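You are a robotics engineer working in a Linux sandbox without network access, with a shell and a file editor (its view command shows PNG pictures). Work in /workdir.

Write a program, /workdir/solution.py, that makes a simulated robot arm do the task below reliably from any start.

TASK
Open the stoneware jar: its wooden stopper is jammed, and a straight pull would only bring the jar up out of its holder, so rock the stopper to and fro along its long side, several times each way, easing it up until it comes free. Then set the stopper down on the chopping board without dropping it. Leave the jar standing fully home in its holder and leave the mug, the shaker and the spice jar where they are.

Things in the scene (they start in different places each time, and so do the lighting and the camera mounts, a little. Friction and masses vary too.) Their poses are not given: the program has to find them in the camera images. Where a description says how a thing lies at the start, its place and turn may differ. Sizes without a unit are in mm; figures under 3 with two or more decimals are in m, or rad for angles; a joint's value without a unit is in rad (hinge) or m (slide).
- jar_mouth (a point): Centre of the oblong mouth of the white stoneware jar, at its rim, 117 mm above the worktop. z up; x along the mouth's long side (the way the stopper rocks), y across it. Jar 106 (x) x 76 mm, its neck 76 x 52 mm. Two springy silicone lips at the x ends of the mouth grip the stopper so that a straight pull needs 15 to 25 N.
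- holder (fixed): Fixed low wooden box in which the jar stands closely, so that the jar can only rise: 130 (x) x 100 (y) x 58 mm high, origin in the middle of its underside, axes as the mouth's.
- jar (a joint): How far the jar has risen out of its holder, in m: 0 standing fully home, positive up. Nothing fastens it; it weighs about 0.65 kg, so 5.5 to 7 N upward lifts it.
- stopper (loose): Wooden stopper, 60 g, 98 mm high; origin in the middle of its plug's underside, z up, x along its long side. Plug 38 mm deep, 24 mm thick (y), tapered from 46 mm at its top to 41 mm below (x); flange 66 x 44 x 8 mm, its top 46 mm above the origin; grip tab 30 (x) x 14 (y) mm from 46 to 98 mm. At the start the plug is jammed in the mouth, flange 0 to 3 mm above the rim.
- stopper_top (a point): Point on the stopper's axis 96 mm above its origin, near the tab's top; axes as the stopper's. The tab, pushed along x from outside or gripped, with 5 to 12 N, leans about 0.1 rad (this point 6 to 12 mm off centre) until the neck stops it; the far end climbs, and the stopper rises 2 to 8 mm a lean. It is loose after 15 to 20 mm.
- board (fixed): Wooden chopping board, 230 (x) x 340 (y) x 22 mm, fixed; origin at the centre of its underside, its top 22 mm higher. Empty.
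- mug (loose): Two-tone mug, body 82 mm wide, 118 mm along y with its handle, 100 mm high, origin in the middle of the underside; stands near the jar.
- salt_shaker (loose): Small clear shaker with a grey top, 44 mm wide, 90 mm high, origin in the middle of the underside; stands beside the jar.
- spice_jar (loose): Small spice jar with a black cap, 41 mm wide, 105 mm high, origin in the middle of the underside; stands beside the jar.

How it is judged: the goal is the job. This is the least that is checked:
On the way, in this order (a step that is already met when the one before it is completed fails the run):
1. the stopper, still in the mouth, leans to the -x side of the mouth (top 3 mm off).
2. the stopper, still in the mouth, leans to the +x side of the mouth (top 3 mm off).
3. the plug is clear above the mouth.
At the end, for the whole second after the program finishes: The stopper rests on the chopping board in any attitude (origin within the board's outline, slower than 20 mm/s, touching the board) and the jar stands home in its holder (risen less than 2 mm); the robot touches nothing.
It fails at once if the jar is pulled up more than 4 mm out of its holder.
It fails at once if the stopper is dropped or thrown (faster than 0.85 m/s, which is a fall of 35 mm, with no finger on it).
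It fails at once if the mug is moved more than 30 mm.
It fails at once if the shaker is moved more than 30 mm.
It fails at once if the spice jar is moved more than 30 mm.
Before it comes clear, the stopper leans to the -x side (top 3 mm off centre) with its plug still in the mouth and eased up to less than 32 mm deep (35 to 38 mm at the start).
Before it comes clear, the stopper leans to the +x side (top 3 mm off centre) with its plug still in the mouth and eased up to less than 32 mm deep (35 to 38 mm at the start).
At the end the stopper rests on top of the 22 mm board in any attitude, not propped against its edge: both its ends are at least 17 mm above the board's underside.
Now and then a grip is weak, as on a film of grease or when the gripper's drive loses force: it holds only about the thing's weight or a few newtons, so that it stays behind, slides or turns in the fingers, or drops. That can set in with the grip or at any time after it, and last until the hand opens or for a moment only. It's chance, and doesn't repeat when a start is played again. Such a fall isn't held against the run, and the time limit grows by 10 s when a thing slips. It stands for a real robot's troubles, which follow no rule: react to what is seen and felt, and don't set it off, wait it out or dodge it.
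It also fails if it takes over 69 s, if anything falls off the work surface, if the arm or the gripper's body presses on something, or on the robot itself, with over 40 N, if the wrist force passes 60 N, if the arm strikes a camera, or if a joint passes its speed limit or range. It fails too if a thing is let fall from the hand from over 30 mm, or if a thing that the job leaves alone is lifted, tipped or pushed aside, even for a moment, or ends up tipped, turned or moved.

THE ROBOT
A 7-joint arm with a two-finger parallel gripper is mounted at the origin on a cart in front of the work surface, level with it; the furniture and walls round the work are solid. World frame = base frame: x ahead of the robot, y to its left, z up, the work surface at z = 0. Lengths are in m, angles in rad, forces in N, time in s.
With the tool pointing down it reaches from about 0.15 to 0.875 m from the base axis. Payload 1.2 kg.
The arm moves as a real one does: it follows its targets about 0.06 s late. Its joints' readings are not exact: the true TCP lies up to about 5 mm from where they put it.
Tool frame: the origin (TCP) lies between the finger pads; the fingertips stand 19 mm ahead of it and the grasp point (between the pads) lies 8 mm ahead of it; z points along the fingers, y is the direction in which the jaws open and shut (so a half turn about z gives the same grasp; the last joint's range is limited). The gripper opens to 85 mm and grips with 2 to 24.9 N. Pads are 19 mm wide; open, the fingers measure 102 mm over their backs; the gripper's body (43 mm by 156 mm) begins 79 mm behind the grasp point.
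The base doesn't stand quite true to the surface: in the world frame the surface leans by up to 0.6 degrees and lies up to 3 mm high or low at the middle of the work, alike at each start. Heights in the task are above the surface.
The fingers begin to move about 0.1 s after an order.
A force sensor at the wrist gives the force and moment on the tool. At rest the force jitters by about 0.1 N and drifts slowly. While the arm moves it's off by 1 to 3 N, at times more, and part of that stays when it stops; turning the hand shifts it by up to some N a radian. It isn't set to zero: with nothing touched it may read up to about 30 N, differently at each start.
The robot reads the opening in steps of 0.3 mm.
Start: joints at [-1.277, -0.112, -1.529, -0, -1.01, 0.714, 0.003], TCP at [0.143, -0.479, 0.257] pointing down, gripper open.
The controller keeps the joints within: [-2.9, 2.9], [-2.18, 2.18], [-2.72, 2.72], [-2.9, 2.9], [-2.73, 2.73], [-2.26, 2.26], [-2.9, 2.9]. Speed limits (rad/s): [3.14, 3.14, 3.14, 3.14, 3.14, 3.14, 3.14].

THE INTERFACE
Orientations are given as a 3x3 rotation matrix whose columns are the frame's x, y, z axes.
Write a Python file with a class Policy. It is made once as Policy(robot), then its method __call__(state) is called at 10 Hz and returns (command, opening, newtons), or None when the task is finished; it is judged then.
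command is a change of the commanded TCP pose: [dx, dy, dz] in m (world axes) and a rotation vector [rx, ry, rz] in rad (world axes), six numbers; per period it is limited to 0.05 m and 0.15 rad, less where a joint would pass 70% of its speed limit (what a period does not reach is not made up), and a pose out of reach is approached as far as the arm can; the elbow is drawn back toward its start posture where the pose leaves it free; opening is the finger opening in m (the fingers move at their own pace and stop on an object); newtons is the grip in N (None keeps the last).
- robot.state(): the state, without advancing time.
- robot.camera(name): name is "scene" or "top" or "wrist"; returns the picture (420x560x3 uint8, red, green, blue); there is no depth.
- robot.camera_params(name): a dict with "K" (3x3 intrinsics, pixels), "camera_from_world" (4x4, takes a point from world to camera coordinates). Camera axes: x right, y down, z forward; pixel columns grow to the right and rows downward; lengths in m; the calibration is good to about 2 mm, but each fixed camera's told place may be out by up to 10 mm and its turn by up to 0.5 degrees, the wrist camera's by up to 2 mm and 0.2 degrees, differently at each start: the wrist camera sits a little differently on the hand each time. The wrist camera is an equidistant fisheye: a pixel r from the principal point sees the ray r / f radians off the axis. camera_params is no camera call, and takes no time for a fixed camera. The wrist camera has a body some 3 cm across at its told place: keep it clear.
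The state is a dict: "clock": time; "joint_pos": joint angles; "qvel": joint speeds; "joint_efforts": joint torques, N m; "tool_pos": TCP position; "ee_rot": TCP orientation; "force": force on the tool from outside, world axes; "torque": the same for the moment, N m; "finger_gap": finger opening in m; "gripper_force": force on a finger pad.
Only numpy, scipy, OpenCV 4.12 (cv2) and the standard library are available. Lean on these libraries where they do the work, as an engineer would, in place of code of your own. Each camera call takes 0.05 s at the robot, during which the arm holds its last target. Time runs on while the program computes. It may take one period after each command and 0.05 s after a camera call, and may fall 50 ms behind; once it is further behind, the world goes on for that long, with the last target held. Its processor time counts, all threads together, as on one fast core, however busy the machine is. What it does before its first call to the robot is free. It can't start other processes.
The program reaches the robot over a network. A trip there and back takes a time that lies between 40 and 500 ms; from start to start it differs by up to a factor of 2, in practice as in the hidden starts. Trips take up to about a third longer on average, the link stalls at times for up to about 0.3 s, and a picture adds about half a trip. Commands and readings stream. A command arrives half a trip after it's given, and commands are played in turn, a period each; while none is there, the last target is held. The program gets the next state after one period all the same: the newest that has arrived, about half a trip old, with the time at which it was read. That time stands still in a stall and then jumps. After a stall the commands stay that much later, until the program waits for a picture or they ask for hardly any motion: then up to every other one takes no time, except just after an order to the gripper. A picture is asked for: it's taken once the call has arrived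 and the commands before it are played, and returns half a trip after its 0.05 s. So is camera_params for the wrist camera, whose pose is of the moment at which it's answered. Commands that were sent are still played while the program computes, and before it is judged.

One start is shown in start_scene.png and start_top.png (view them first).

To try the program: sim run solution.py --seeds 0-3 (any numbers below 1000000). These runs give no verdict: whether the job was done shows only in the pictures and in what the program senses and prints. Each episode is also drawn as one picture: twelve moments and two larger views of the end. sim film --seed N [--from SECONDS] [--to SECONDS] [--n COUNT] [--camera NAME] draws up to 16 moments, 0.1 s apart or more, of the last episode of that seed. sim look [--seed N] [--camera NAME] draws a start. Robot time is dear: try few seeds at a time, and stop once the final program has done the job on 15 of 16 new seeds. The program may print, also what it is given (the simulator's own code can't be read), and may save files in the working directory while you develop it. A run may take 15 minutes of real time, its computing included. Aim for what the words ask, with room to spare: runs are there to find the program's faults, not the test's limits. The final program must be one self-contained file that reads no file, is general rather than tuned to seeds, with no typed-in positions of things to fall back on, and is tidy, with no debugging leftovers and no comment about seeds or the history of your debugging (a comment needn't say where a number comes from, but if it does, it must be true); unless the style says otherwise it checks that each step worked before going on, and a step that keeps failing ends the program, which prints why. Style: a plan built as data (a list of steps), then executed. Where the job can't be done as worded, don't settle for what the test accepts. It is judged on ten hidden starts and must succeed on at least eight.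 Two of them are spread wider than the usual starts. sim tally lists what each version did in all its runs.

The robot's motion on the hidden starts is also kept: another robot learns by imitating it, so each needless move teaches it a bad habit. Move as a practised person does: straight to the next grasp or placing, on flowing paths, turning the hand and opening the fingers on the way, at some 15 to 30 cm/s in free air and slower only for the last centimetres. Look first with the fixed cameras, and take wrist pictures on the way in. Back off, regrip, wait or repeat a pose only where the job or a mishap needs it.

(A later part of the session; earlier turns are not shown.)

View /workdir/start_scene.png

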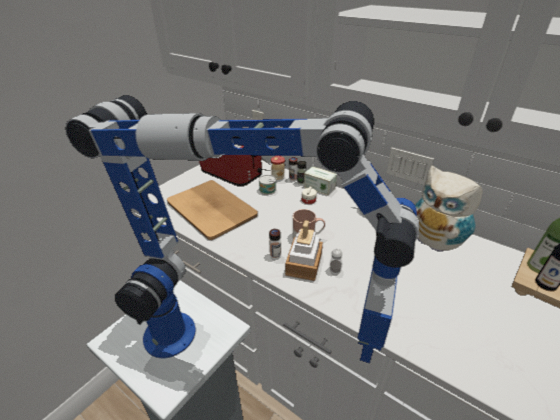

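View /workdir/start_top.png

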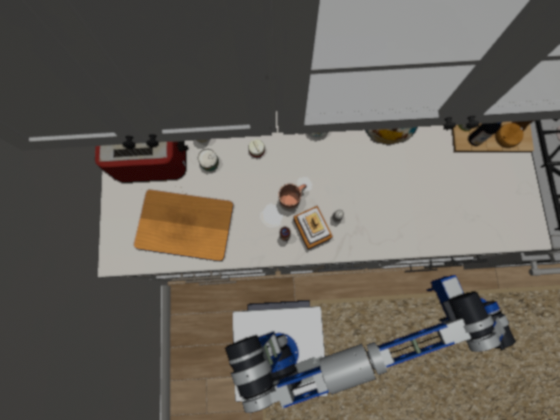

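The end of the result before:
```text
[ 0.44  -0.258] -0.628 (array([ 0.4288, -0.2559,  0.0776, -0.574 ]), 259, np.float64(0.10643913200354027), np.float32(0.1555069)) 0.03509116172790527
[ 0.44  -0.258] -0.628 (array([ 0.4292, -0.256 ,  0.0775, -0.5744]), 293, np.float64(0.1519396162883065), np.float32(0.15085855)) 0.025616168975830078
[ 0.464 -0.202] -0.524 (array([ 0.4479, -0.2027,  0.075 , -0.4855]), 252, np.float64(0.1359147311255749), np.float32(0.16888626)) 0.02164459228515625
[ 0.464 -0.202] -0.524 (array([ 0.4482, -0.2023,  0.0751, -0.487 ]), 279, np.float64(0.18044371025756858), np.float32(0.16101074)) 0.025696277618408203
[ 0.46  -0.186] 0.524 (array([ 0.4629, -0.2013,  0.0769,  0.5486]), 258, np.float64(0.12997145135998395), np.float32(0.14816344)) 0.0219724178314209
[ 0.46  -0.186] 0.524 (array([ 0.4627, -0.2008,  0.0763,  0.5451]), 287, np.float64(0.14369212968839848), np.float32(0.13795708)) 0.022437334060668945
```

```bash
cd /workdir; cat > e2_tail.py <<'E'
import pickle
np.set_printoptions(precision=2,suppress=True,linewidth=200,floatmode='fixed',sign=' ')
class Policy:
    def __init__(s, robot):
        s.r=robot; s.g=s.run(); s.op=0.085
    def __call__(s, st):
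        s.st=st
        return next(s.g,None)
    def to(s,p,R):
        c=np.r_[p-s.p,Rotation.from_matrix(R@s.R.T).as_rotvec()]; s.p,s.R=p,R
        return c,s.op,24.9
    def move(s,p,R,T):
        p0,R0=s.p.copy(),s.R.copy(); w=Rotation.from_matrix(R@R0.T).as_rotvec(); n=int(T*10)
        for i in range(1,n+1):
            u=i/n; u=u*u*(3-2*u)
            yield s.to(p0+(p-p0)*u,Rotation.from_rotvec(w*u).as_matrix()@R0)
    def run(s):
        yield np.zeros(6),0.085,None
        v=View(s.r.camera('top'),s.r.camera_params('top'),False); w=worktop_colour(v); c,y,_=find_jar(v,w)
        st=s.r.state(); s.p,s.R=st['tool_pos'],st['ee_rot']; print(st['clock'],s.p*1e3,s.R[:,2]*1e3)
        R=about_z(y)@np.diag([-1.,1,-1]); s.op=0.05
        yield from s.move(np.r_[c,0.23],R,2.2)
        v=View(s.r.camera('wrist'),s.r.camera_params('wrist'),True)
        q=fit_in_jar(v,c,y)[0]; J=about_z(q[3]); R=J@np.diag([-1.,1,-1]); g=q[:3]+[0,0,0.083]
        yield from s.move(g,R,0.9)
        f0=s.st['force'];t0=s.st['torque']
        def log(t):
            st=s.st
            print(t,'%.2f'%st['clock'],'c',J.T@(s.p-g)*1e3,'p',J.T@(st['tool_pos']-g)*1e3,'r',J.T@Rotation.from_matrix(st['ee_rot']@R.T).as_rotvec()*100,'F',J.T@(st['force']-f0),'T',J.T@(st['torque']-t0),'%.1f %.1f'%(st['finger_gap']*1e3,st['gripper_force']))
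        for i in range(4):
            yield s.to(g,R); log('w')
        f0=s.st['force'];t0=s.st['torque']
        s.op=0
        for i in range(10):
            yield s.to(g,R); log('g')
        z=0;yy=0;L=0.053;pics=[s.r.camera('wrist')]
        for i in range(1,97):
            th=0.1*np.sin(i/24*2*np.pi)
            F=J.T@(s.st['force']-f0)
            z+=np.clip((2.5-F[2])*0.00012,-0.001,0.0006); z=min(z,0.028)
            Q=Rotation.from_rotvec(J[:,1]*th).as_matrix()
            yield s.to(g+[0,0,-L]+Q@[0,0,L+z],Q@R); log('r')
        pics.append(s.r.camera('wrist'))
        cv2.imwrite('/workdir/pics/W.png',np.hstack(pics)[...,::-1])
E
cat vis.py e2_tail.py > e2.py; sim run e2.py --seeds 0
```

```text
seed 0: stopped at 13.80 s: the force at the wrist passed 60 N (13.8 s, 0.17 s of it while the program computed)
  peaks (forces smoothed over 0.04 s; joint_speed as a share of its limit): {'wrist_N': 60.18, 'joint_speed': 0.17}
  printed:
    0.4417 [ 141.18 -476.81  252.85] [  -3.23   10.88 -999.94]
    w 3.96 c [ 0.00  0.00  0.00] p [ 2.83 -0.44  5.70] r [-0.02 -0.99  0.24] F [-0.26 -0.14  0.20] T [-0.00 -0.00  0.01] 49.9 0.0
    w 4.07 c [ 0.00  0.00  0.00] p [ 2.94 -0.56  4.47] r [-0.01 -1.10  0.35] F [-0.28  0.14  0.71] T [ 0.01 -0.00  0.00] 49.9 0.0
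    w 4.16 c [ 0.00  0.00  0.00] p [ 3.11 -0.59  4.64] r [-0.00 -1.17  0.34] F [ 0.26 -0.21  0.50] T [ 0.02 -0.01 -0.01] 49.9 0.0
    w 4.27 c [ 0.00  0.00  0.00] p [ 3.09 -0.63  4.66] r [-0.01 -1.17  0.34] F [ 0.28  0.04  0.43] T [ 0.02 -0.02  0.00] 49.9 0.0
    g 4.37 c [ 0.00  0.00  0.00] p [ 3.09 -0.60  4.66] r [ 0.00 -1.17  0.34] F [-0.19 -0.06 -0.27] T [ 0.00 -0.01  0.02] 49.9 0.0
    g 4.47 c [ 0.00  0.00  0.00] p [ 3.13 -0.63  4.74] r [ 0.00 -1.19  0.34] F [-0.16 -0.14 -0.35] T [-0.01 -0.02  0.00] 49.9 0.0
    g 4.57 c [ 0.00  0.00  0.00] p [ 3.11 -0.67  4.69] r [-0.00 -1.18  0.33] F [-0.02 -0.14 -0.16] T [ 0.00 -0.00  0.01] 42.9 0.0
    g 4.64 c [ 0.00  0.00  0.00] p [ 3.07 -0.66  4.70] r [-0.00 -1.17  0.34] F [-0.11 -0.23 -0.10] T [-0.00  0.00  0.00] 33.8 0.0
    g 4.76 c [ 0.00  0.00  0.00] p [ 3.10 -0.65  4.70] r [ 0.01 -1.18  0.32] F [-0.23 -0.25  0.43] T [ 0.15  0.01  0.01] 18.9 0.8
    g 4.86 c [ 0.00  0.00  0.00] p [ 3.11  1.29  4.83] r [-0.29 -1.22  0.13] F [-0.14 -1.48  0.86] T [-0.25  0.01 -0.07] 13.8 24.7
    g 4.97 c [ 0.00  0.00  0.00] p [ 3.16  1.02  4.88] r [ 0.24 -1.21  0.02] F [-0.42  1.54  1.32] T [ 0.39  0.05 -0.00] 13.8 24.8
    g 5.07 c [ 0.00  0.00  0.00] p [ 3.07  1.20  4.82] r [ 0.10 -1.20  0.12] F [-0.32 -0.17  1.08] T [ 0.02  0.02 -0.04] 13.8 24.8
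    g 5.15 c [ 0.00  0.00  0.00] p [ 3.11  1.20  4.85] r [ 0.08 -1.21  0.21] F [-0.57 -0.56  1.09] T [-0.04  0.03 -0.05] 13.8 24.8
    g 5.27 c [ 0.00  0.00  0.00] p [ 3.09  1.17  4.86] r [ 0.10 -1.20  0.30] F [-0.12 -0.15  1.36] T [ 0.05  0.01 -0.06] 13.8 24.8
    r 5.59 c [ 1.38  0.00  0.12] p [ 3.07  1.01  4.84] r [ 0.27 -1.18  0.35] F [-0.50  1.32  1.09] T [ 0.37  0.00 -0.08] 13.8 24.8
    r 5.69 c [ 2.66 -0.00  0.24] p [ 3.64  0.95  4.84] r [ 0.29 -0.17  0.32] F [-0.75  1.91  2.79] T [ 0.49 -0.09 -0.10] 13.8 24.8
    r 5.78 c [ 3.76  0.00  0.14] p [ 3.97  1.08  4.91] r [ 0.31  2.14  0.41] F [-1.20  2.83  2.69] T [ 0.71 -0.08 -0.09] 13.8 24.9
    r 5.88 c [ 4.61 -0.00  0.05] p [ 4.58  1.03  4.95] r [ 0.28  4.94  0.43] F [-1.91  3.43  3.95] T [ 0.82  0.07 -0.12] 13.8 24.9
    r 5.99 c [ 5.12  0.00 -0.17] p [ 5.31  0.97  5.11] r [ 0.25  7.13  0.54] F [-3.49  4.69  3.22] T [ 0.95  0.28 -0.11] 13.8 24.9
    r 6.09 c [ 5.29  0.00 -0.28] p [ 6.04  0.94  4.89] r [ 0.24  8.48  0.51] F [-3.34  4.42  4.61] T [ 0.95  0.33 -0.14] 13.8 24.9
    r 6.17 c [ 5.09 -0.00 -0.51] p [ 6.35  0.90  4.89] r [ 0.24  9.09  0.55] F [-3.12  4.11  3.81] T [ 0.94  0.30 -0.14] 13.8 24.9
    r 6.29 c [ 4.55 -0.00 -0.62] p [ 6.52  0.92  4.83] r [ 0.24  9.27  0.53] F [-2.89  3.94  5.43] T [ 0.93  0.37 -0.14] 13.8 24.9
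    r 6.39 c [ 3.69  0.00 -0.91] p [ 6.40  0.92  4.78] r [ 0.25  8.85  0.54] F [-2.89  3.91  3.99] T [ 0.93  0.49 -0.13] 13.8 24.9
    r 6.49 c [ 2.60  0.00 -1.02] p [ 5.96  0.91  4.73] r [ 0.30  7.60  0.55] F [-2.64  3.94  4.72] T [ 0.94  0.64 -0.12] 13.8 24.9
    r 6.59 c [ 1.34 -0.00 -1.24] p [ 5.94  0.84  4.55] r [ 0.35  5.42  0.45] F [-2.50  4.26  4.83] T [ 0.98  0.60 -0.10] 13.8 24.9
    r 6.68 c [ 0.00  0.00 -1.50] p [ 5.72  0.75  4.44] r [ 0.40  3.02  0.39] F [-1.44  5.22  4.43] T [ 1.12  0.49 -0.05] 13.8 24.9
    r 6.77 c [-1.33 -0.00 -1.75] p [ 5.40  0.71  4.26] r [ 0.43  0.73  0.36] F [-1.05  4.76  3.51] T [ 1.15  0.36 -0.05] 13.8 24.9
    r 6.88 c [-2.56 -0.00 -1.92] p [ 5.20  0.65  4.10] r [ 0.44 -2.03  0.33] F [ 0.00  5.25  3.60] T [ 1.19  0.26  0.00] 13.8 24.9
    r 6.98 c [-3.60 -0.00 -2.11] p [ 4.47  0.66  3.94] r [ 0.44 -4.90  0.31] F [ 0.37  5.12  2.28] T [ 1.16  0.10  0.05] 13.8 24.9
    r 7.08 c [-4.41 -0.00 -2.15] p [ 4.21  0.68  3.80] r [ 0.44 -7.35  0.30] F [ 0.57  5.16  2.11] T [ 1.16  0.11  0.08] 13.8 24.9
    r 7.19 c [-4.93 -0.00 -2.15] p [ 3.94  0.67  3.67] r [ 0.44 -9.91  0.29] F [ 1.33  5.40  1.33] T [ 1.17  0.01  0.11] 13.8 24.9
    r 7.29 c [-5.11  0.00 -2.03] p [ 3.38  0.65  3.79] r [  0.44 -11.37   0.23] F [ 1.32  4.97  0.95] T [ 1.13  0.02  0.10] 13.8 24.9
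    r 7.38 c [-4.96  0.00 -1.83] p [ 3.09  0.60  3.88] r [  0.43 -12.16   0.21] F [ 1.78  4.90  0.88] T [ 1.14 -0.01  0.11] 13.8 24.9
    r 7.48 c [-4.46  0.00 -1.58] p [ 3.04  0.60  3.93] r [  0.44 -12.39   0.19] F [ 1.49  5.16  1.67] T [ 1.14 -0.03  0.12] 13.8 24.9
    r 7.59 c [-3.65 -0.00 -1.42] p [ 3.01  0.60  3.90] r [  0.42 -12.07   0.18] F [ 1.41  5.26  2.63] T [ 1.14 -0.16  0.07] 13.8 24.9
    r 7.67 c [-2.58 -0.00 -1.37] p [ 3.41  0.60  3.99] r [  0.39 -11.22   0.17] F [ 0.52  5.10  2.34] T [ 1.14 -0.25  0.07] 13.8 24.9
    r 7.79 c [-1.34 -0.00 -1.31] p [ 3.97  0.64  4.04] r [ 0.30 -9.16  0.25] F [-0.11  5.42  2.94] T [ 1.15 -0.22  0.06] 13.8 24.9
    r 7.88 c [ 0.00  0.00 -1.34] p [ 4.27  0.68  4.07] r [ 0.24 -7.21  0.31] F [-0.71  5.22  3.82] T [ 1.11 -0.14  0.02] 13.8 24.9
    r 7.99 c [ 1.33  0.00 -1.52] p [ 4.72  0.75  4.11] r [ 0.19 -4.03  0.35] F [-1.29  4.21  4.27] T [ 1.07 -0.07 -0.02] 13.8 24.9
    r 8.09 c [ 2.56  0.00 -1.78] p [ 5.05  0.74  4.08] r [ 0.18 -1.11  0.37] F [-1.70  5.01  5.25] T [ 1.10 -0.01 -0.07] 13.8 24.9
    r 8.19 c [ 3.60 -0.00 -2.17] p [ 5.62  0.76  4.07] r [ 0.17  1.62  0.38] F [-2.38  4.77  6.35] T [ 1.07  0.13 -0.09] 13.8 24.9
    r 8.28 c [ 4.37  0.00 -2.69] p [ 6.10  0.76  4.06] r [ 0.17  3.91  0.40] F [-2.98  4.76  5.20] T [ 1.09  0.24 -0.12] 13.8 24.9
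    r 8.37 c [ 4.84 -0.00 -3.06] p [ 6.91  0.81  3.68] r [ 0.18  5.59  0.38] F [-2.70  4.54  8.02] T [ 1.06  0.27 -0.16] 13.8 24.9
    r 8.49 c [ 4.94  0.00 -3.74] p [ 7.28  0.91  3.59] r [ 0.18  7.55  0.36] F [-3.55  5.07  8.64] T [ 1.02  0.37 -0.19] 13.8 24.9
    r 8.52 c [ 4.70 -0.00 -4.46] p [ 7.31  0.89  3.55] r [ 0.17  7.83  0.36] F [-3.81  5.01  8.69] T [ 1.01  0.38 -0.20] 13.8 24.9
    r 8.68 c [ 4.15  0.00 -5.15] p [ 7.46  0.88  3.54] r [ 0.17  8.62  0.35] F [-4.34  4.88 10.08] T [ 1.02  0.51 -0.21] 13.8 24.9
    r 8.79 c [ 3.33  0.00 -6.00] p [ 7.46  0.92  3.55] r [ 0.17  8.57  0.36] F [-4.62  4.97 10.14] T [ 1.01  0.62 -0.22] 13.8 24.9
    r 8.88 c [ 2.31  0.00 -6.86] p [ 7.32  0.87  3.45] r [ 0.19  7.92  0.36] F [-4.24  4.77 10.66] T [ 1.03  0.71 -0.20] 13.8 24.9
    r 8.99 c [ 1.17 -0.00 -7.79] p [ 6.72  0.75  3.16] r [ 0.24  6.25  0.49] F [-3.90  4.05 12.92] T [ 0.99  0.91 -0.09] 13.8 24.9
    r 9.09 c [ 0.00  0.00 -8.78] p [ 5.70  0.67  2.64] r [ 0.29  4.28  0.72] F [-4.45  3.71 13.44] T [ 0.97  0.94 -0.04] 13.8 24.9
    r 9.19 c [-1.12  0.00 -9.79] p [ 5.55  0.58  2.22] r [ 0.35  1.64  0.50] F [-3.34  4.05 13.27] T [ 1.02  0.83  0.01] 13.8 24.9
    r 9.28 c [ -2.11   0.00 -10.83] p [ 5.59  0.53  1.85] r [ 0.40 -1.03  0.48] F [-3.12  4.73 13.36] T [ 1.09  0.74  0.03] 13.8 24.9
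    r 9.38 c [ -2.91   0.00 -11.88] p [ 5.21  0.51  1.42] r [ 0.41 -3.61  0.53] F [-3.52  4.91 14.34] T [ 1.12  0.66  0.07] 13.8 24.9
    r 9.45 c [ -3.48  -0.00 -12.93] p [ 5.19  0.61  1.07] r [ 0.41 -5.71  0.56] F [-3.02  4.95 13.73] T [ 1.07  0.63  0.10] 13.8 24.9
    r 9.58 c [ -3.78  -0.00 -13.96] p [ 5.21  0.61  0.53] r [ 0.41 -9.06  0.55] F [-2.81  4.87 14.40] T [ 1.06  0.53  0.14] 13.8 24.9
    r 9.68 c [ -3.82  -0.00 -14.97] p [ 5.23  0.57  0.22] r [  0.40 -10.98   0.53] F [-2.58  4.69 15.23] T [ 1.05  0.48  0.16] 13.8 24.9
    r 9.79 c [ -3.59   0.00 -15.95] p [ 5.24  0.57 -0.08] r [  0.40 -12.36   0.52] F [-3.43  4.81 16.38] T [ 1.04  0.49  0.18] 13.8 24.9
    r 9.89 c [ -3.13  -0.00 -16.91] p [ 5.29  0.58 -0.18] r [  0.40 -12.90   0.50] F [-4.11  4.56 18.48] T [ 1.03  0.57  0.19] 13.8 24.9
    r 9.99 c [ -2.49  -0.00 -17.87] p [ 5.45  0.59 -0.32] r [  0.41 -12.91   0.43] F [-5.44  5.08 22.48] T [ 1.00  0.63  0.19] 13.8 24.9
    r 10.07 c [ -1.71  -0.00 -18.82] p [ 5.56  0.65 -0.38] r [  0.39 -12.38   0.44] F [-6.59  5.42 23.93] T [ 0.96  0.70  0.18] 13.8 24.9
    r 10.18 c [ -0.86   0.00 -19.79] p [ 5.87  0.71 -0.39] r [  0.35 -11.03   0.41] F [-7.60  5.93 23.97] T [ 1.03  0.69  0.16] 13.8 24.9
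    r 10.28 c [  0.00   0.00 -20.78] p [ 6.39  0.80 -0.76] r [ 0.28 -8.98  0.47] F [-7.65  5.35 24.94] T [ 0.99  0.80  0.13] 13.8 24.9
    r 10.39 c [  0.81  -0.00 -21.79] p [ 7.04  0.82 -1.29] r [ 0.20 -6.43  0.52] F [-8.04  5.16 25.29] T [ 0.88  0.89  0.06] 13.8 24.9
    r 10.48 c [  1.51  -0.00 -22.82] p [ 7.73  0.86 -1.83] r [ 0.18 -4.08  0.53] F [-7.68  5.10 26.66] T [ 0.86  0.96  0.02] 13.8 24.9
    r 10.57 c [  2.06  -0.00 -23.85] p [ 8.44  0.88 -2.47] r [ 0.16 -1.69  0.55] F [-7.55  4.57 27.61] T [ 0.86  1.00 -0.00] 13.8 24.9
    r 10.69 c [  2.44  -0.00 -24.88] p [ 9.35  0.93 -3.32] r [ 0.17  1.18  0.55] F [-6.91  5.18 28.72] T [ 0.80  1.08 -0.04] 13.8 24.9
    r 10.78 c [  2.63  -0.00 -25.90] p [10.03  0.94 -3.90] r [ 0.17  2.95  0.55] F [-7.16  4.60 29.19] T [ 0.79  1.11 -0.06] 13.8 24.9
    r 10.88 c [  2.62  -0.00 -26.91] p [10.67  0.91 -4.57] r [ 0.16  4.66  0.56] F [-6.80  4.81 29.70] T [ 0.80  1.14 -0.09] 13.8 24.9
    r 10.99 c [  2.43   0.00 -27.90] p [11.18  0.95 -5.13] r [ 0.16  5.92  0.56] F [-6.49  5.10 30.06] T [ 0.79  1.18 -0.11] 13.8 24.9
    r 11.09 c [  2.10  -0.00 -28.87] p [11.30  0.94 -5.23] r [ 0.17  6.23  0.56] F [-6.51  4.99 30.44] T [ 0.78  1.19 -0.10] 13.8 24.9
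    r 11.19 c [  1.64   0.00 -29.84] p [11.29  0.97 -5.26] r [ 0.18  6.16  0.56] F [-6.72  4.88 31.16] T [ 0.77  1.24 -0.09] 13.8 24.9
    r 11.28 c [  1.11   0.00 -30.81] p [11.13  0.97 -5.38] r [ 0.20  5.43  0.61] F [-6.78  4.80 32.83] T [ 0.74  1.41 -0.06] 13.8 24.9
    r 11.38 c [  0.55  -0.00 -31.78] p [11.52  0.96 -6.02] r [ 0.25  3.79  0.59] F [-6.40  4.87 32.24] T [ 0.76  1.34 -0.05] 13.8 24.9
    r 11.49 c [  0.00   0.00 -32.78] p [12.10  0.95 -7.10] r [ 0.33  1.37  0.56] F [-6.13  5.05 30.66] T [ 0.72  1.14 -0.02] 13.8 24.9
    r 11.59 c [ -0.50   0.00 -33.78] p [12.59  0.91 -8.13] r [ 0.40 -1.26  0.51] F [-5.67  5.52 30.40] T [ 0.76  0.96  0.01] 13.8 24.9
    r 11.68 c [ -0.91  -0.00 -34.80] p [13.03  0.90 -8.97] r [ 0.44 -3.63  0.49] F [-4.72  4.95 29.25] T [ 0.83  0.81  0.06] 13.8 24.9
    r 11.77 c [ -1.22   0.00 -35.82] p [13.36  0.89 -9.86] r [ 0.45 -6.22  0.49] F [-4.77  5.24 28.33] T [ 0.84  0.69  0.09] 13.8 24.9
    r 11.88 c [ -1.40  -0.00 -36.84] p [ 13.61   0.93 -10.81] r [ 0.45 -9.12  0.52] F [-4.62  5.26 27.71] T [ 0.83  0.57  0.12] 13.8 24.9
    r 11.99 c [ -1.47  -0.00 -37.85] p [ 13.83   0.85 -11.71] r [  0.43 -11.82   0.54] F [-4.61  5.60 27.35] T [ 0.84  0.47  0.17] 13.8 24.9
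    r 12.07 c [ -1.42   0.00 -38.85] p [ 14.01   0.88 -12.22] r [  0.43 -13.34   0.55] F [-5.18  5.82 28.03] T [ 0.83  0.47  0.16] 13.8 24.9
    r 12.19 c [ -1.28   0.00 -39.84] p [ 14.06   0.88 -12.67] r [  0.43 -14.76   0.44] F [-5.79  5.64 29.86] T [ 0.77  0.55  0.17] 13.8 27.1
    r 12.28 c [ -1.06  -0.00 -40.82] p [ 14.06   0.88 -12.77] r [  0.43 -15.18   0.44] F [-6.92  5.68 31.54] T [ 0.77  0.73  0.17] 13.8 28.9
    r 12.38 c [ -0.79  -0.00 -41.81] p [ 14.06   0.88 -12.81] r [  0.43 -15.15   0.43] F [-7.74  5.79 31.72] T [ 0.79  0.80  0.17] 13.8 29.0
    r 12.47 c [ -0.51  -0.00 -42.79] p [ 14.14   0.89 -12.77] r [  0.40 -14.47   0.50] F [-9.07  5.66 32.80] T [ 0.79  0.90  0.18] 13.8 28.5
    r 12.58 c [ -0.24  -0.00 -43.78] p [ 14.40   0.90 -12.95] r [  0.34 -13.02   0.48] F [-9.82  5.96 34.97] T [ 0.80  0.94  0.16] 13.8 31.2
    r 12.69 c [  0.00   0.00 -44.78] p [ 14.76   0.91 -13.19] r [  0.26 -10.95   0.49] F [-10.20   5.33  37.46] T [ 0.79  1.07  0.10] 13.8 37.8
    r 12.79 c [  0.19   0.00 -45.78] p [ 15.23   0.91 -13.25] r [ 0.20 -8.67  0.51] F [-10.24   5.36  39.60] T [ 0.68  1.20  0.06] 13.8 41.9
    r 12.89 c [  0.31   0.00 -46.79] p [ 15.70   0.96 -13.29] r [ 0.18 -6.19  0.51] F [-10.08   4.58  42.07] T [ 0.65  1.33  0.01] 13.8 44.1
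    r 12.99 c [  0.37  -0.00 -47.79] p [ 16.13   0.94 -13.37] r [ 0.17 -3.67  0.48] F [-9.72  4.57 44.49] T [ 0.63  1.45 -0.03] 13.8 46.0
    r 13.06 c [  0.37  -0.00 -48.79] p [ 16.47   0.96 -13.36] r [ 0.17 -2.11  0.46] F [-9.63  5.05 45.87] T [ 0.63  1.51 -0.03] 13.8 47.3
    r 13.19 c [  0.31   0.00 -49.79] p [ 16.94   0.94 -13.37] r [ 0.17  0.70  0.44] F [-10.02   5.08  49.14] T [ 0.59  1.63 -0.08] 13.8 50.6
    r 13.28 c [  0.22  -0.00 -50.79] p [ 17.20   0.95 -13.33] r [ 0.17  2.03  0.44] F [-10.17   4.55  49.91] T [ 0.60  1.64 -0.10] 13.8 51.8
    r 13.39 c [  0.12  -0.00 -51.78] p [ 17.45   0.95 -13.27] r [ 0.18  3.28  0.44] F [-10.60   4.76  53.29] T [ 0.60  1.76 -0.12] 13.8 53.2
    r 13.48 c [  0.02   0.00 -52.78] p [ 17.54   0.94 -13.27] r [ 0.18  3.66  0.45] F [-11.60   4.77  54.58] T [ 0.59  1.83 -0.10] 13.8 54.0
    r 13.59 c [ -0.05  -0.00 -53.78] p [ 17.54   0.94 -13.28] r [ 0.17  3.67  0.45] F [-11.61   4.72  55.34] T [ 0.57  1.89 -0.10] 13.8 54.1
    r 13.69 c [ -0.09   0.00 -54.78] p [ 17.47   0.96 -13.31] r [ 0.20  3.01  0.45] F [-11.70   5.05  57.72] T [ 0.55  2.22 -0.11] 13.8 52.4
seed 0 drawn, picture: /workdir/pics/film_16_0.png
1 run
```

```bash
cd /workdir; python3 - <<'E'
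s=open('e2_tail.py').read()
s=s.replace("        yield np.zeros(6),0.085,None\n","")
s=s.replace("st=s.r.state(); s.p,s.R=st['tool_pos'],st['ee_rot']; print(st['clock'],s.p*1e3,s.R[:,2]*1e3)","e=s.st['ee_rot']; s.p=np.array([0.143,-0.479,0.257]); s.R=about_z(np.arctan2(-e[1,0],-e[0,0]))@np.diag([-1.,1,-1])")
a=s.index("        z=0;yy=0")
s=s[:a]+'''        L=0.053;pics=[s.r.camera('wrist')]
        A=about_z(np.arctan2(g[1],g[0])); C=J.T@A@np.array([[1.7,0,.6],[0,1.5,0],[.6,0,.75]])@A.T@J*1e-3
        u=np.zeros(3);D=[]
        for i in range(1,109):
            sn=np.sin(i/24*2*np.pi);th=0.1*sn
            F=J.T@(s.st['force']-f0)
            if np.linalg.norm(F)>20: break
            e=np.array([0,F[1],F[2]+2.0])
            u+=np.clip(e*[0,.00012,.00012],-.001,.001)
            Q=Rotation.from_rotvec(J[:,1]*th).as_matrix()
            yield s.to(g+[0,0,-L]+Q@[0,0,L]+J@(u+C@[6*sn,0,0]),Q@R); log('r'); D.append((s.p,s.R,s.st))
        pics.append(s.r.camera('wrist'))
        pickle.dump((g,J,f0,t0,D),open('/workdir/data/r.pkl','wb'))
        cv2.imwrite('/workdir/pics/W.png',np.hstack(pics)[...,::-1])
'''
open('e2_tail.py','w').write(s)
E
cat vis.py e2_tail.py > e2.py; sim run e2.py --seeds 0
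```

View /workdir/pics/W.png

```text
seed 0: ran (17.72 s, 0.19 s of it while the program computed)
  peaks (forces smoothed over 0.04 s; joint_speed as a share of its limit): {'wrist_N': 8.06, 'joint_speed': 0.17}
  printed:
    w 3.82 c [ 0.00  0.00  0.00] p [ 0.17  0.34  1.88] r [-0.02  0.17  0.18] F [ 0.65  0.04  0.12] T [-0.03 -0.01 -0.01] 49.9 0.0
    w 3.92 c [ 0.00  0.00  0.00] p [ 0.37  0.25  0.36] r [-0.01 -0.01  0.34] F [ 0.02 -0.14  0.14] T [-0.01 -0.02  0.01] 49.9 0.0
    w 4.03 c [ 0.00  0.00  0.00] p [ 0.39  0.25  0.48] r [-0.01 -0.03  0.35] F [-0.19 -0.03  0.60] T [-0.01 -0.01  0.01] 49.9 0.0
    w 4.13 c [ 0.00  0.00  0.00] p [ 0.44  0.26  0.59] r [-0.00 -0.05  0.34] F [ 0.29 -0.17  0.64] T [ 0.00 -0.00  0.00] 49.9 0.0
    g 4.23 c [ 0.00  0.00  0.00] p [ 0.39  0.23  0.60] r [-0.00 -0.05  0.34] F [-0.03  0.21 -0.22] T [-0.01  0.01 -0.01] 49.9 0.0
    g 4.33 c [ 0.00  0.00  0.00] p [ 0.41  0.22  0.62] r [ 0.00 -0.05  0.33] F [-0.27  0.16 -0.30] T [ 0.00 -0.00 -0.00] 49.9 0.0
    g 4.42 c [ 0.00  0.00  0.00] p [ 0.35  0.20  0.58] r [-0.00 -0.04  0.34] F [-0.32  0.15 -0.39] T [-0.01  0.01 -0.00] 44.8 0.0
    g 4.53 c [ 0.00  0.00  0.00] p [ 0.34  0.20  0.59] r [ 0.00 -0.04  0.33] F [-0.30  0.12 -0.51] T [-0.01  0.00 -0.01] 31.6 0.0
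    g 4.60 c [ 0.00  0.00  0.00] p [ 0.39  0.19  0.61] r [-0.00 -0.05  0.33] F [-0.15  0.22 -0.36] T [ 0.00 -0.01 -0.00] 23.1 0.0
    g 4.72 c [ 0.00  0.00  0.00] p [ 0.34  1.50  0.70] r [-0.16 -0.06 -0.02] F [-0.30 -0.48  0.88] T [-0.18  0.01 -0.01] 13.8 24.8
    g 4.83 c [ 0.00  0.00  0.00] p [ 0.36  1.49  0.67] r [-0.03 -0.05 -0.02] F [-0.29 -0.57  0.61] T [-0.16  0.02 -0.00] 13.8 24.8
    g 4.93 c [ 0.00  0.00  0.00] p [ 0.38  1.41  0.70] r [ 0.10 -0.06 -0.01] F [-0.30 -0.31  0.70] T [-0.17  0.02 -0.01] 13.8 24.8
    g 5.03 c [ 0.00  0.00  0.00] p [ 0.38  1.35  0.65] r [ 0.14 -0.05  0.06] F [-0.45  0.61  0.62] T [ 0.13  0.03 -0.03] 13.8 24.8
    g 5.13 c [ 0.00  0.00  0.00] p [ 0.41  1.33  0.71] r [ 0.13 -0.06  0.15] F [-0.38  0.23  0.70] T [ 0.07  0.01 -0.06] 13.8 24.8
    r 5.46 c [ 4.01  0.04  1.24] p [ 0.37  1.36  0.67] r [ 0.12 -0.04  0.32] F [-0.23 -0.03  0.65] T [ 0.04  0.01 -0.10] 13.8 24.9
    r 5.57 c [ 7.75  0.05  2.37] p [ 1.17  1.52  0.78] r [ 0.07  1.55  0.48] F [-1.01  0.03  0.30] T [ 0.08 -0.09 -0.10] 13.8 24.9
    r 5.67 c [ 10.96   0.06   3.33] p [ 2.66  1.42  1.44] r [ 0.08  4.71  0.58] F [-2.83  1.09  2.29] T [ 0.17  0.32 -0.06] 13.8 24.9
    r 5.77 c [ 13.42   0.20   4.35] p [ 4.14  1.36  2.35] r [ 0.09  7.57  0.60] F [-5.62  1.17  3.18] T [ 0.25  0.90 -0.05] 13.8 24.9
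    r 5.86 c [ 14.96   0.34   5.28] p [ 5.37  1.35  3.05] r [ 0.09  9.70  0.63] F [-6.66  1.40  3.08] T [ 0.25  1.17 -0.07] 13.8 24.9
    r 5.96 c [ 15.49   0.51   6.00] p [ 6.19  1.38  3.48] r [  0.08  11.16   0.64] F [-7.06  1.12  2.81] T [ 0.21  1.27 -0.07] 13.8 24.9
    r 6.07 c [ 14.96   0.64   6.47] p [ 6.78  1.36  3.77] r [  0.06  12.17   0.61] F [-7.62  1.33  1.99] T [ 0.22  1.29 -0.07] 13.8 24.9
    r 6.16 c [ 13.42   0.80   6.64] p [ 6.91  1.43  3.86] r [  0.06  12.35   0.60] F [-7.48  1.25  0.66] T [ 0.21  1.21 -0.06] 13.8 24.9
    r 6.27 c [ 10.96   0.94   6.45] p [ 6.80  1.38  3.90] r [  0.07  11.91   0.60] F [-6.76  0.81 -2.13] T [ 0.20  1.21 -0.07] 13.8 24.9
    r 6.37 c [ 7.75  1.03  5.76] p [ 6.61  1.32  3.85] r [  0.11  10.31   0.48] F [-4.65  0.91 -2.11] T [ 0.19  0.96 -0.06] 13.8 24.9
    r 6.44 c [ 4.01  1.13  4.92] p [ 6.63  1.32  3.79] r [ 0.15  8.45  0.44] F [-3.97  1.00 -2.89] T [ 0.20  0.81 -0.03] 13.8 24.9
    r 6.56 c [-0.00  1.24  3.90] p [ 6.26  1.34  3.89] r [ 0.14  4.77  0.38] F [-1.88  0.32 -3.43] T [ 0.22  0.52 -0.02] 13.8 24.9
    r 6.67 c [-4.01  1.27  2.78] p [ 3.98  1.31  4.45] r [ 0.09  1.38  0.25] F [-0.38  1.21 -2.65] T [ 0.21  0.31 -0.04] 13.8 24.9
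    r 6.75 c [-7.75  1.40  1.79] p [ 2.35  1.28  4.85] r [ 0.07 -1.34  0.23] F [ 0.12  0.81 -1.74] T [ 0.17  0.19 -0.02] 13.8 24.9
    r 6.86 c [-10.96   1.49   1.01] p [ 0.31  1.30  5.26] r [ 0.06 -4.83  0.23] F [ 1.11  0.76 -0.80] T [ 0.15  0.09 -0.00] 13.8 24.9
    r 6.96 c [-13.42   1.57   0.51] p [-1.43  1.32  5.58] r [ 0.04 -7.77  0.24] F [ 2.48  0.07  0.33] T [ 0.09 -0.26  0.00] 13.8 24.9
    r 7.07 c [-14.96   1.58   0.38] p [-2.79  1.36  5.86] r [  0.02 -10.31   0.24] F [ 3.54 -0.00  2.49] T [ 0.01 -0.49  0.02] 13.8 24.9
    r 7.17 c [-15.49   1.58   0.78] p [-3.94  1.32  6.09] r [  0.05 -11.98   0.22] F [ 5.95  0.63  2.84] T [ 0.05 -1.13  0.04] 13.8 24.9
    r 7.27 c [-14.96   1.65   1.50] p [-4.51  1.28  6.23] r [  0.06 -12.88   0.19] F [ 6.84  0.48  0.93] T [ 0.06 -1.31  0.04] 13.8 24.9
    r 7.37 c [-13.42   1.71   2.26] p [-4.71  1.29  6.27] r [  0.07 -13.06   0.18] F [ 7.15  0.39  0.39] T [ 0.06 -1.40  0.05] 13.8 24.9
    r 7.46 c [-10.96   1.77   3.19] p [-4.60  1.31  6.31] r [  0.05 -12.68   0.20] F [ 6.57  0.36  1.65] T [ 0.05 -1.42  0.05] 13.8 24.9
    r 7.57 c [-7.75  1.82  4.44] p [-4.68  1.36  6.32] r [ -0.03 -10.92   0.20] F [ 5.27  0.62  1.82] T [ 0.07 -1.18  0.05] 13.8 24.9
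    r 7.65 c [-4.01  1.90  5.81] p [-4.76  1.45  6.39] r [-0.09 -8.87  0.24] F [ 4.29 -0.15  1.90] T [-0.00 -1.01  0.03] 13.8 24.9
    r 7.77 c [-0.00  1.90  7.23] p [-4.78  1.43  6.49] r [-0.05 -5.04  0.21] F [ 2.60  0.50  2.40] T [ 0.06 -0.74  0.01] 13.8 24.9
    r 7.86 c [ 4.01  1.97  8.67] p [-4.71  1.46  6.55] r [-0.07 -1.70  0.23] F [ 1.82  0.34  3.14] T [ 0.04 -0.56  0.01] 13.8 24.9
    r 7.97 c [  7.75   2.02  10.11] p [-4.06  1.48  6.74] r [-0.11  2.21  0.25] F [-0.65 -0.06  2.05] T [ 0.03 -0.20 -0.02] 13.8 24.9
    r 8.07 c [ 10.96   2.02  11.27] p [-2.25  1.49  7.25] r [-0.12  5.42  0.25] F [-1.39  0.31  1.65] T [ 0.03 -0.09 -0.03] 13.8 24.9
    r 8.17 c [ 13.42   2.07  12.22] p [-0.58  1.52  8.33] r [-0.14  8.35  0.27] F [-3.23 -0.20  1.79] T [-0.00  0.34 -0.04] 13.8 24.9
    r 8.27 c [ 14.96   2.05  12.98] p [ 0.97  1.47  9.24] r [-0.13 10.72  0.26] F [-6.22  0.09  1.68] T [-0.02  1.10 -0.05] 13.8 24.9
    r 8.34 c [ 15.49   2.06  13.53] p [ 1.86  1.48  9.70] r [-0.13 12.14  0.26] F [-7.27 -0.36  2.63] T [-0.03  1.37 -0.05] 13.8 24.9
    r 8.47 c [ 14.96   2.01  13.98] p [  2.62   1.50  10.16] r [-0.13 13.49  0.26] F [-7.54 -0.11  1.38] T [-0.00  1.43 -0.05] 13.8 24.9
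    r 8.52 c [ 13.42   2.00  14.07] p [  2.79   1.53  10.28] r [-0.13 13.70  0.27] F [-7.56  0.02  1.33] T [-0.01  1.46 -0.06] 13.8 24.9
    r 8.67 c [ 10.96   1.99  13.97] p [  2.95   1.52  10.39] r [-0.11 13.27  0.26] F [-6.85 -0.24 -2.46] T [ 0.00  1.31 -0.05] 13.8 24.9
    r 8.77 c [  7.75   1.95  13.23] p [  3.02   1.46  10.35] r [-0.05 11.67  0.25] F [-4.74  0.29 -2.99] T [ 0.00  1.00 -0.06] 13.8 24.9
    r 8.85 c [  4.01   1.98  12.29] p [  3.08   1.42  10.33] r [ 0.02  9.62  0.24] F [-4.62  0.26 -3.35] T [ 0.04  0.88 -0.04] 13.8 24.9
    r 8.97 c [-0.00  2.00 11.22] p [  3.07   1.43  10.30] r [ 0.03  5.80  0.21] F [-2.95 -0.57 -4.73] T [ 0.01  0.67 -0.02] 13.8 24.9
    r 9.07 c [-4.01  1.92  9.94] p [  2.24   1.41  10.46] r [ 0.01  2.30  0.19] F [-1.39 -0.60 -4.62] T [-0.04  0.40 -0.01] 13.8 24.9
    r 9.16 c [-7.75  1.84  8.71] p [  0.41   1.39  10.76] r [ 0.02 -0.69  0.17] F [-0.04  0.41 -3.35] T [ 0.02  0.27  0.01] 13.8 24.9
    r 9.26 c [-10.96   1.88   7.74] p [-1.61  1.35 11.11] r [ 0.04 -3.86  0.15] F [ 0.98  0.05 -2.69] T [ 0.00  0.12  0.02] 13.8 24.9
    r 9.35 c [-13.42   1.88   7.02] p [-3.24  1.35 11.32] r [ 0.05 -6.65  0.15] F [ 1.63  0.36 -0.44] T [-0.00  0.07  0.03] 13.8 24.9
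    r 9.45 c [-14.96   1.91   6.80] p [-4.92  1.31 11.53] r [ 0.05 -9.14  0.13] F [ 2.75  0.09  0.03] T [ 0.00 -0.33  0.04] 13.8 24.9
    r 9.57 c [-15.49   1.92   6.90] p [-6.18  1.32 11.61] r [  0.07 -11.16   0.11] F [ 3.50 -0.03  1.61] T [-0.01 -0.43  0.03] 13.8 24.9
    r 9.66 c [-14.96   1.92   7.47] p [-6.92  1.37 11.74] r [  0.02 -12.08   0.15] F [ 5.43 -0.67  1.83] T [-0.07 -0.91  0.01] 13.8 24.9
    r 9.77 c [-13.42   1.85   8.34] p [-7.23  1.42 11.74] r [ -0.03 -12.30   0.19] F [ 5.83 -0.73  2.38] T [-0.10 -1.14  0.03] 13.8 24.9
    r 9.87 c [-10.96   1.76   9.51] p [-7.09  1.40 11.74] r [ -0.05 -11.84   0.19] F [ 5.46 -0.57  2.80] T [-0.09 -1.21  0.01] 13.8 24.9
    r 9.97 c [-7.75  1.71 10.89] p [-7.05  1.46 11.83] r [ -0.11 -10.22   0.23] F [ 4.23 -0.99  2.11] T [-0.11 -1.07  0.01] 13.8 24.9
    r 10.07 c [-4.01  1.60 12.30] p [-7.14  1.56 11.94] r [-0.19 -7.58  0.31] F [ 3.89 -0.21  2.14] T [-0.11 -0.95 -0.02] 13.8 24.9
    r 10.15 c [  0.00   1.58  13.75] p [-7.14  1.56 11.97] r [-0.20 -4.84  0.34] F [ 2.36 -0.02  2.41] T [-0.13 -0.69 -0.03] 13.8 24.9
    r 10.26 c [  4.01   1.59  15.19] p [-7.02  1.57 12.07] r [-0.17 -0.96  0.35] F [ 0.57 -0.80  2.08] T [-0.13 -0.44 -0.04] 13.8 24.9
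    r 10.37 c [  7.75   1.51  16.50] p [-5.07  1.55 12.15] r [-0.17  2.60  0.37] F [-0.08 -0.89  0.35] T [-0.13 -0.25 -0.02] 13.8 24.9
    r 10.47 c [ 10.96   1.41  17.46] p [-3.13  1.62 13.01] r [-0.15  5.79  0.36] F [-0.82  0.09  0.90] T [-0.15 -0.10 -0.04] 13.8 24.9
    r 10.56 c [ 13.42   1.43  18.32] p [-1.37  1.62 13.97] r [-0.11  8.44  0.37] F [-2.59 -0.56  1.49] T [-0.16  0.38 -0.04] 13.8 24.9
    r 10.67 c [ 14.96   1.36  19.05] p [  0.55   1.62  14.99] r [-0.07 10.93  0.36] F [-5.28 -0.63  1.72] T [-0.18  1.17 -0.05] 13.8 24.9
    r 10.76 c [ 15.49   1.29  19.60] p [  2.94   1.58  15.87] r [-0.06 12.15  0.35] F [-6.36 -1.20  2.21] T [-0.18  1.25 -0.04] 13.8 24.9
    r 10.83 c [ 14.96   1.15  20.00] p [  4.79   1.63  16.52] r [-0.04 12.66  0.36] F [-5.64 -0.72  1.63] T [-0.17  1.19 -0.04] 13.8 24.9
    r 10.97 c [ 13.42   1.05  20.12] p [  5.63   1.54  16.79] r [-0.03 12.93  0.36] F [-5.35 -0.33 -0.33] T [-0.13  1.04 -0.04] 13.8 24.9
    r 11.07 c [ 10.96   1.01  19.82] p [  6.41   1.54  17.07] r [-0.01 12.30  0.37] F [-4.40 -0.41 -2.22] T [-0.15  0.89 -0.05] 13.8 24.9
    r 11.17 c [  7.75   0.95  19.11] p [  7.42   1.52  17.47] r [  0.05  10.32   0.36] F [-4.58 -0.79 -2.94] T [-0.14  0.84 -0.04] 13.8 24.9
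    r 11.26 c [  4.01   0.84  18.18] p [  6.81   1.49  17.84] r [ 0.12  8.08  0.38] F [-4.20 -0.59 -2.67] T [-0.02  0.89 -0.04] 13.8 24.9
    r 11.36 c [  0.00   0.76  17.19] p [  5.19   1.35  18.14] r [ 0.14  5.24  0.34] F [-3.86  0.04 -2.75] T [ 0.06  0.82 -0.03] 13.8 24.9
    r 11.47 c [-4.01  0.75 16.15] p [  2.99   1.40  18.27] r [ 0.08  1.85  0.38] F [-2.82 -0.22 -3.02] T [-0.02  0.63 -0.00] 13.8 24.9
    r 11.57 c [-7.75  0.72 15.11] p [  0.87   1.36  18.40] r [ 0.09 -1.37  0.38] F [-1.81  0.15 -2.03] T [-0.01  0.44  0.00] 13.8 24.9
    r 11.66 c [-10.96   0.73  14.29] p [-1.08  1.33 18.57] r [ 0.09 -4.23  0.37] F [-0.51 -0.14 -0.94] T [ 0.00  0.23  0.00] 13.8 24.9
    r 11.74 c [-13.42   0.70  13.78] p [-3.12  1.23 18.46] r [ 0.08 -6.53  0.36] F [ 0.85 -0.56 -0.75] T [-0.01  0.03  0.02] 13.8 24.9
    r 11.87 c [-14.96   0.63  13.52] p [-5.27  1.12 17.99] r [ 0.10 -9.56  0.30] F [ 1.41 -0.19  0.14] T [ 0.03 -0.32  0.04] 13.8 24.9
    r 11.97 c [-15.49   0.61  13.64] p [-6.43  1.11 18.05] r [  0.09 -11.19   0.31] F [ 2.75  0.29  0.68] T [ 0.02 -0.52  0.04] 13.8 24.9
    r 12.07 c [-14.96   0.64  14.10] p [-7.08  1.11 18.15] r [  0.09 -12.10   0.31] F [ 4.30  0.14  1.54] T [ 0.04 -0.84  0.03] 13.8 24.9
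    r 12.15 c [-13.42   0.66  14.94] p [-7.32  1.11 18.15] r [  0.09 -12.28   0.31] F [ 5.47  0.37  2.16] T [ 0.03 -1.12  0.03] 13.8 24.9
    r 12.27 c [-10.96   0.72  16.07] p [-7.65  1.10 18.08] r [  0.06 -11.66   0.31] F [ 5.09  0.21  3.18] T [ 0.06 -1.23  0.03] 13.8 24.9
    r 12.36 c [-7.75  0.75 17.51] p [-7.25  1.11 18.11] r [  0.00 -10.31   0.31] F [ 4.96  0.66  2.33] T [ 0.05 -1.17  0.03] 13.8 24.9
    r 12.45 c [-4.01  0.84 18.94] p [-6.00  1.21 18.08] r [-0.06 -8.45  0.37] F [ 4.57 -0.04  0.91] T [ 0.00 -1.13  0.02] 13.8 24.9
    r 12.56 c [  0.00   0.85  20.24] p [-4.41  1.16 17.99] r [-0.06 -5.49  0.33] F [ 4.25  0.65 -1.32] T [ 0.08 -1.10  0.02] 13.8 24.9
    r 12.67 c [  4.01   0.94  21.24] p [-2.61  1.22 17.93] r [-0.08 -2.01  0.36] F [ 3.81 -0.23 -3.27] T [ 0.02 -0.99 -0.00] 13.8 24.9
    r 12.75 c [  7.75   0.92  21.90] p [-0.83  1.23 18.09] r [-0.08  0.68  0.37] F [ 2.54 -0.06 -2.26] T [ 0.04 -0.78 -0.01] 13.8 24.9
    r 12.84 c [ 10.96   0.92  22.55] p [  1.07   1.21  18.47] r [-0.10  3.53  0.36] F [ 2.11 -0.05 -2.16] T [ 0.03 -0.66 -0.01] 13.8 24.9
    r 12.96 c [ 13.42   0.92  23.04] p [  3.37   1.13  19.53] r [-0.10  6.89  0.38] F [ 1.12  0.00 -1.16] T [ 0.01 -0.34 -0.03] 13.8 24.9
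    r 13.05 c [ 14.96   0.93  23.45] p [  5.62   1.07  20.99] r [-0.08  8.96  0.36] F [-0.24  0.06 -0.72] T [-0.00  0.02 -0.03] 13.8 24.9
    r 13.17 c [ 15.49   0.93  23.71] p [  7.26   1.00  22.01] r [-0.06 11.01  0.34] F [-2.58  0.03 -0.81] T [-0.00  0.40 -0.03] 13.8 24.9
    r 13.26 c [ 14.96   0.94  23.74] p [  8.06   1.01  22.25] r [-0.05 11.88  0.34] F [-3.98 -0.06 -1.23] T [ 0.01  0.78 -0.04] 13.8 24.9
    r 13.36 c [ 13.42   0.93  23.53] p [  9.14   1.00  22.54] r [-0.05 11.87  0.34] F [-4.69  0.03 -0.94] T [ 0.00  0.93 -0.06] 13.8 24.9
    r 13.46 c [ 10.96   0.92  23.15] p [ 12.37   1.04  23.25] r [-0.01 10.53  0.33] F [-4.38 -0.11 -1.70] T [-0.06  0.85 -0.04] 13.8 24.9
    r 13.57 c [  7.75   0.90  22.50] p [ 13.14   1.03  23.97] r [ 0.06  8.50  0.31] F [-3.88 -0.32 -2.28] T [-0.07  0.76 -0.03] 13.8 24.9
    r 13.67 c [  4.01   0.85  21.65] p [ 11.59   0.95  23.90] r [ 0.12  6.30  0.27] F [-2.74  0.50 -1.86] T [ 0.06  0.59 -0.02] 13.8 24.9
    r 13.77 c [-0.00  0.90 20.75] p [  9.60   0.91  23.79] r [ 0.11  3.56  0.25] F [-1.61  0.18 -1.25] T [ 0.04  0.32 -0.02] 13.8 24.9
    r 13.87 c [-4.01  0.91 19.90] p [  7.33   0.77  23.80] r [ 0.06  0.52  0.25] F [-0.68 -0.05 -0.67] T [ 0.00  0.03 -0.01] 13.8 24.9
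    r 13.97 c [-7.75  0.89 19.14] p [  4.16   0.56  23.70] r [ 0.04 -2.40  0.21] F [-0.38 -0.29 -0.17] T [-0.02 -0.03  0.01] 13.8 24.9
    r 14.07 c [-10.96   0.85  18.55] p [  1.94   0.69  23.49] r [ 0.07 -5.53  0.22] F [ 0.55  0.22 -0.10] T [-0.02 -0.13  0.02] 13.8 24.9
    r 14.17 c [-13.42   0.87  18.14] p [-0.24  0.70 23.81] r [ 0.06 -8.25  0.22] F [ 2.57  0.06  0.99] T [-0.04 -0.61  0.03] 13.8 24.9
    r 14.25 c [-14.96   0.87  18.09] p [-1.63  0.73 23.94] r [  0.04 -10.14   0.25] F [ 3.31 -0.21  1.90] T [-0.09 -0.71  0.03] 13.8 24.9
    r 14.36 c [-15.49   0.85  18.42] p [-3.70  0.76 24.19] r [  0.02 -11.87   0.26] F [ 5.40 -0.42  3.62] T [-0.09 -1.22  0.03] 13.8 24.9
    r 14.46 c [-14.96   0.80  19.23] p [-6.76  0.79 24.01] r [ -0.00 -12.22   0.27] F [ 4.99 -0.54  3.94] T [-0.10 -1.15  0.04] 13.8 24.9
    r 14.57 c [-13.42   0.74  20.35] p [-8.75  0.84 23.44] r [ -0.01 -11.95   0.28] F [ 4.98 -0.69  3.99] T [-0.10 -1.18  0.02] 13.8 24.9
    r 14.66 c [-10.96   0.66  21.71] p [-10.37   0.88  22.67] r [ -0.02 -10.99   0.27] F [ 4.09 -0.43  4.80] T [-0.08 -1.13  0.02] 13.8 24.9
    r 14.76 c [-7.75  0.62 23.33] p [-10.45   0.93  22.28] r [-0.08 -9.32  0.33] F [ 4.74 -0.40  3.67] T [-0.10 -1.13  0.01] 13.8 24.9
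    r 14.87 c [-4.01  0.58 24.93] p [-9.73  1.01 22.29] r [-0.13 -6.66  0.42] F [ 4.31 -0.72  1.42] T [-0.10 -1.05  0.01] 13.8 24.9
    r 14.95 c [  0.00   0.50  26.29] p [-8.14  1.02 22.32] r [-0.12 -4.38  0.44] F [ 4.07 -0.58 -0.67] T [-0.10 -1.02 -0.00] 13.8 24.9
    r 15.06 c [  4.01   0.45  27.36] p [-5.77  0.99 22.32] r [-0.08 -1.07  0.41] F [ 3.27 -0.47 -2.33] T [-0.12 -0.88 -0.00] 13.8 24.9
    r 15.15 c [  7.75   0.40  28.14] p [-3.71  1.08 22.73] r [-0.03  1.83  0.39] F [ 1.82 -0.65 -2.39] T [-0.12 -0.66 -0.01] 13.8 24.9
    r 15.27 c [ 10.96   0.33  28.77] p [-1.29  1.17 23.38] r [ 0.01  5.38  0.40] F [ 2.21 -0.18 -2.46] T [-0.06 -0.68 -0.01] 13.8 24.9
    r 15.37 c [ 13.42   0.31  29.22] p [  0.94   1.14  24.88] r [ 0.02  8.11  0.42] F [-0.35 -0.14 -1.13] T [-0.02 -0.06 -0.02] 13.8 24.9
    r 15.44 c [ 14.96   0.30  29.64] p [  3.39   0.94  26.31] r [ 0.00  9.62  0.40] F [-0.74  0.02 -0.82] T [-0.02 -0.03 -0.04] 13.8 24.9
    r 15.53 c [ 15.49   0.31  29.89] p [  5.00   0.87  27.17] r [  0.00  11.23   0.39] F [-2.93 -0.03 -0.98] T [ 0.04  0.59 -0.02] 13.8 24.9
    r 15.67 c [ 14.96   0.30  29.90] p [  8.49   0.89  28.11] r [-0.01 11.84  0.38] F [-3.70  0.34 -1.36] T [-0.01  0.85 -0.04] 13.8 24.9
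    r 15.77 c [ 13.42   0.34  29.67] p [ 11.29   0.86  28.84] r [  0.02  11.29   0.38] F [-3.95  0.22 -1.31] T [ 0.03  0.77 -0.04] 13.8 24.9
    r 15.86 c [ 10.96   0.36  29.25] p [ 13.28   0.84  29.38] r [  0.04  10.30   0.36] F [-3.49  0.43 -2.67] T [-0.00  0.77 -0.04] 13.8 24.9
    r 15.96 c [  7.75   0.40  28.49] p [ 13.63   0.70  30.51] r [ 0.11  8.54  0.33] F [-3.43  0.53 -1.94] T [ 0.06  0.72 -0.03] 13.8 24.9
    r 16.07 c [  4.01   0.45  27.67] p [ 11.79   0.72  30.30] r [ 0.09  6.21  0.34] F [-2.31  0.23 -1.84] T [ 0.05  0.57 -0.02] 13.8 24.9
    r 16.13 c [  0.00   0.47  26.78] p [ 10.40   0.71  30.12] r [ 0.06  4.48  0.34] F [-1.83  0.12 -1.72] T [ 0.01  0.44 -0.03] 13.8 24.9
seed 0 drawn, picture: /workdir/pics/film_17_0.png
1 run
```

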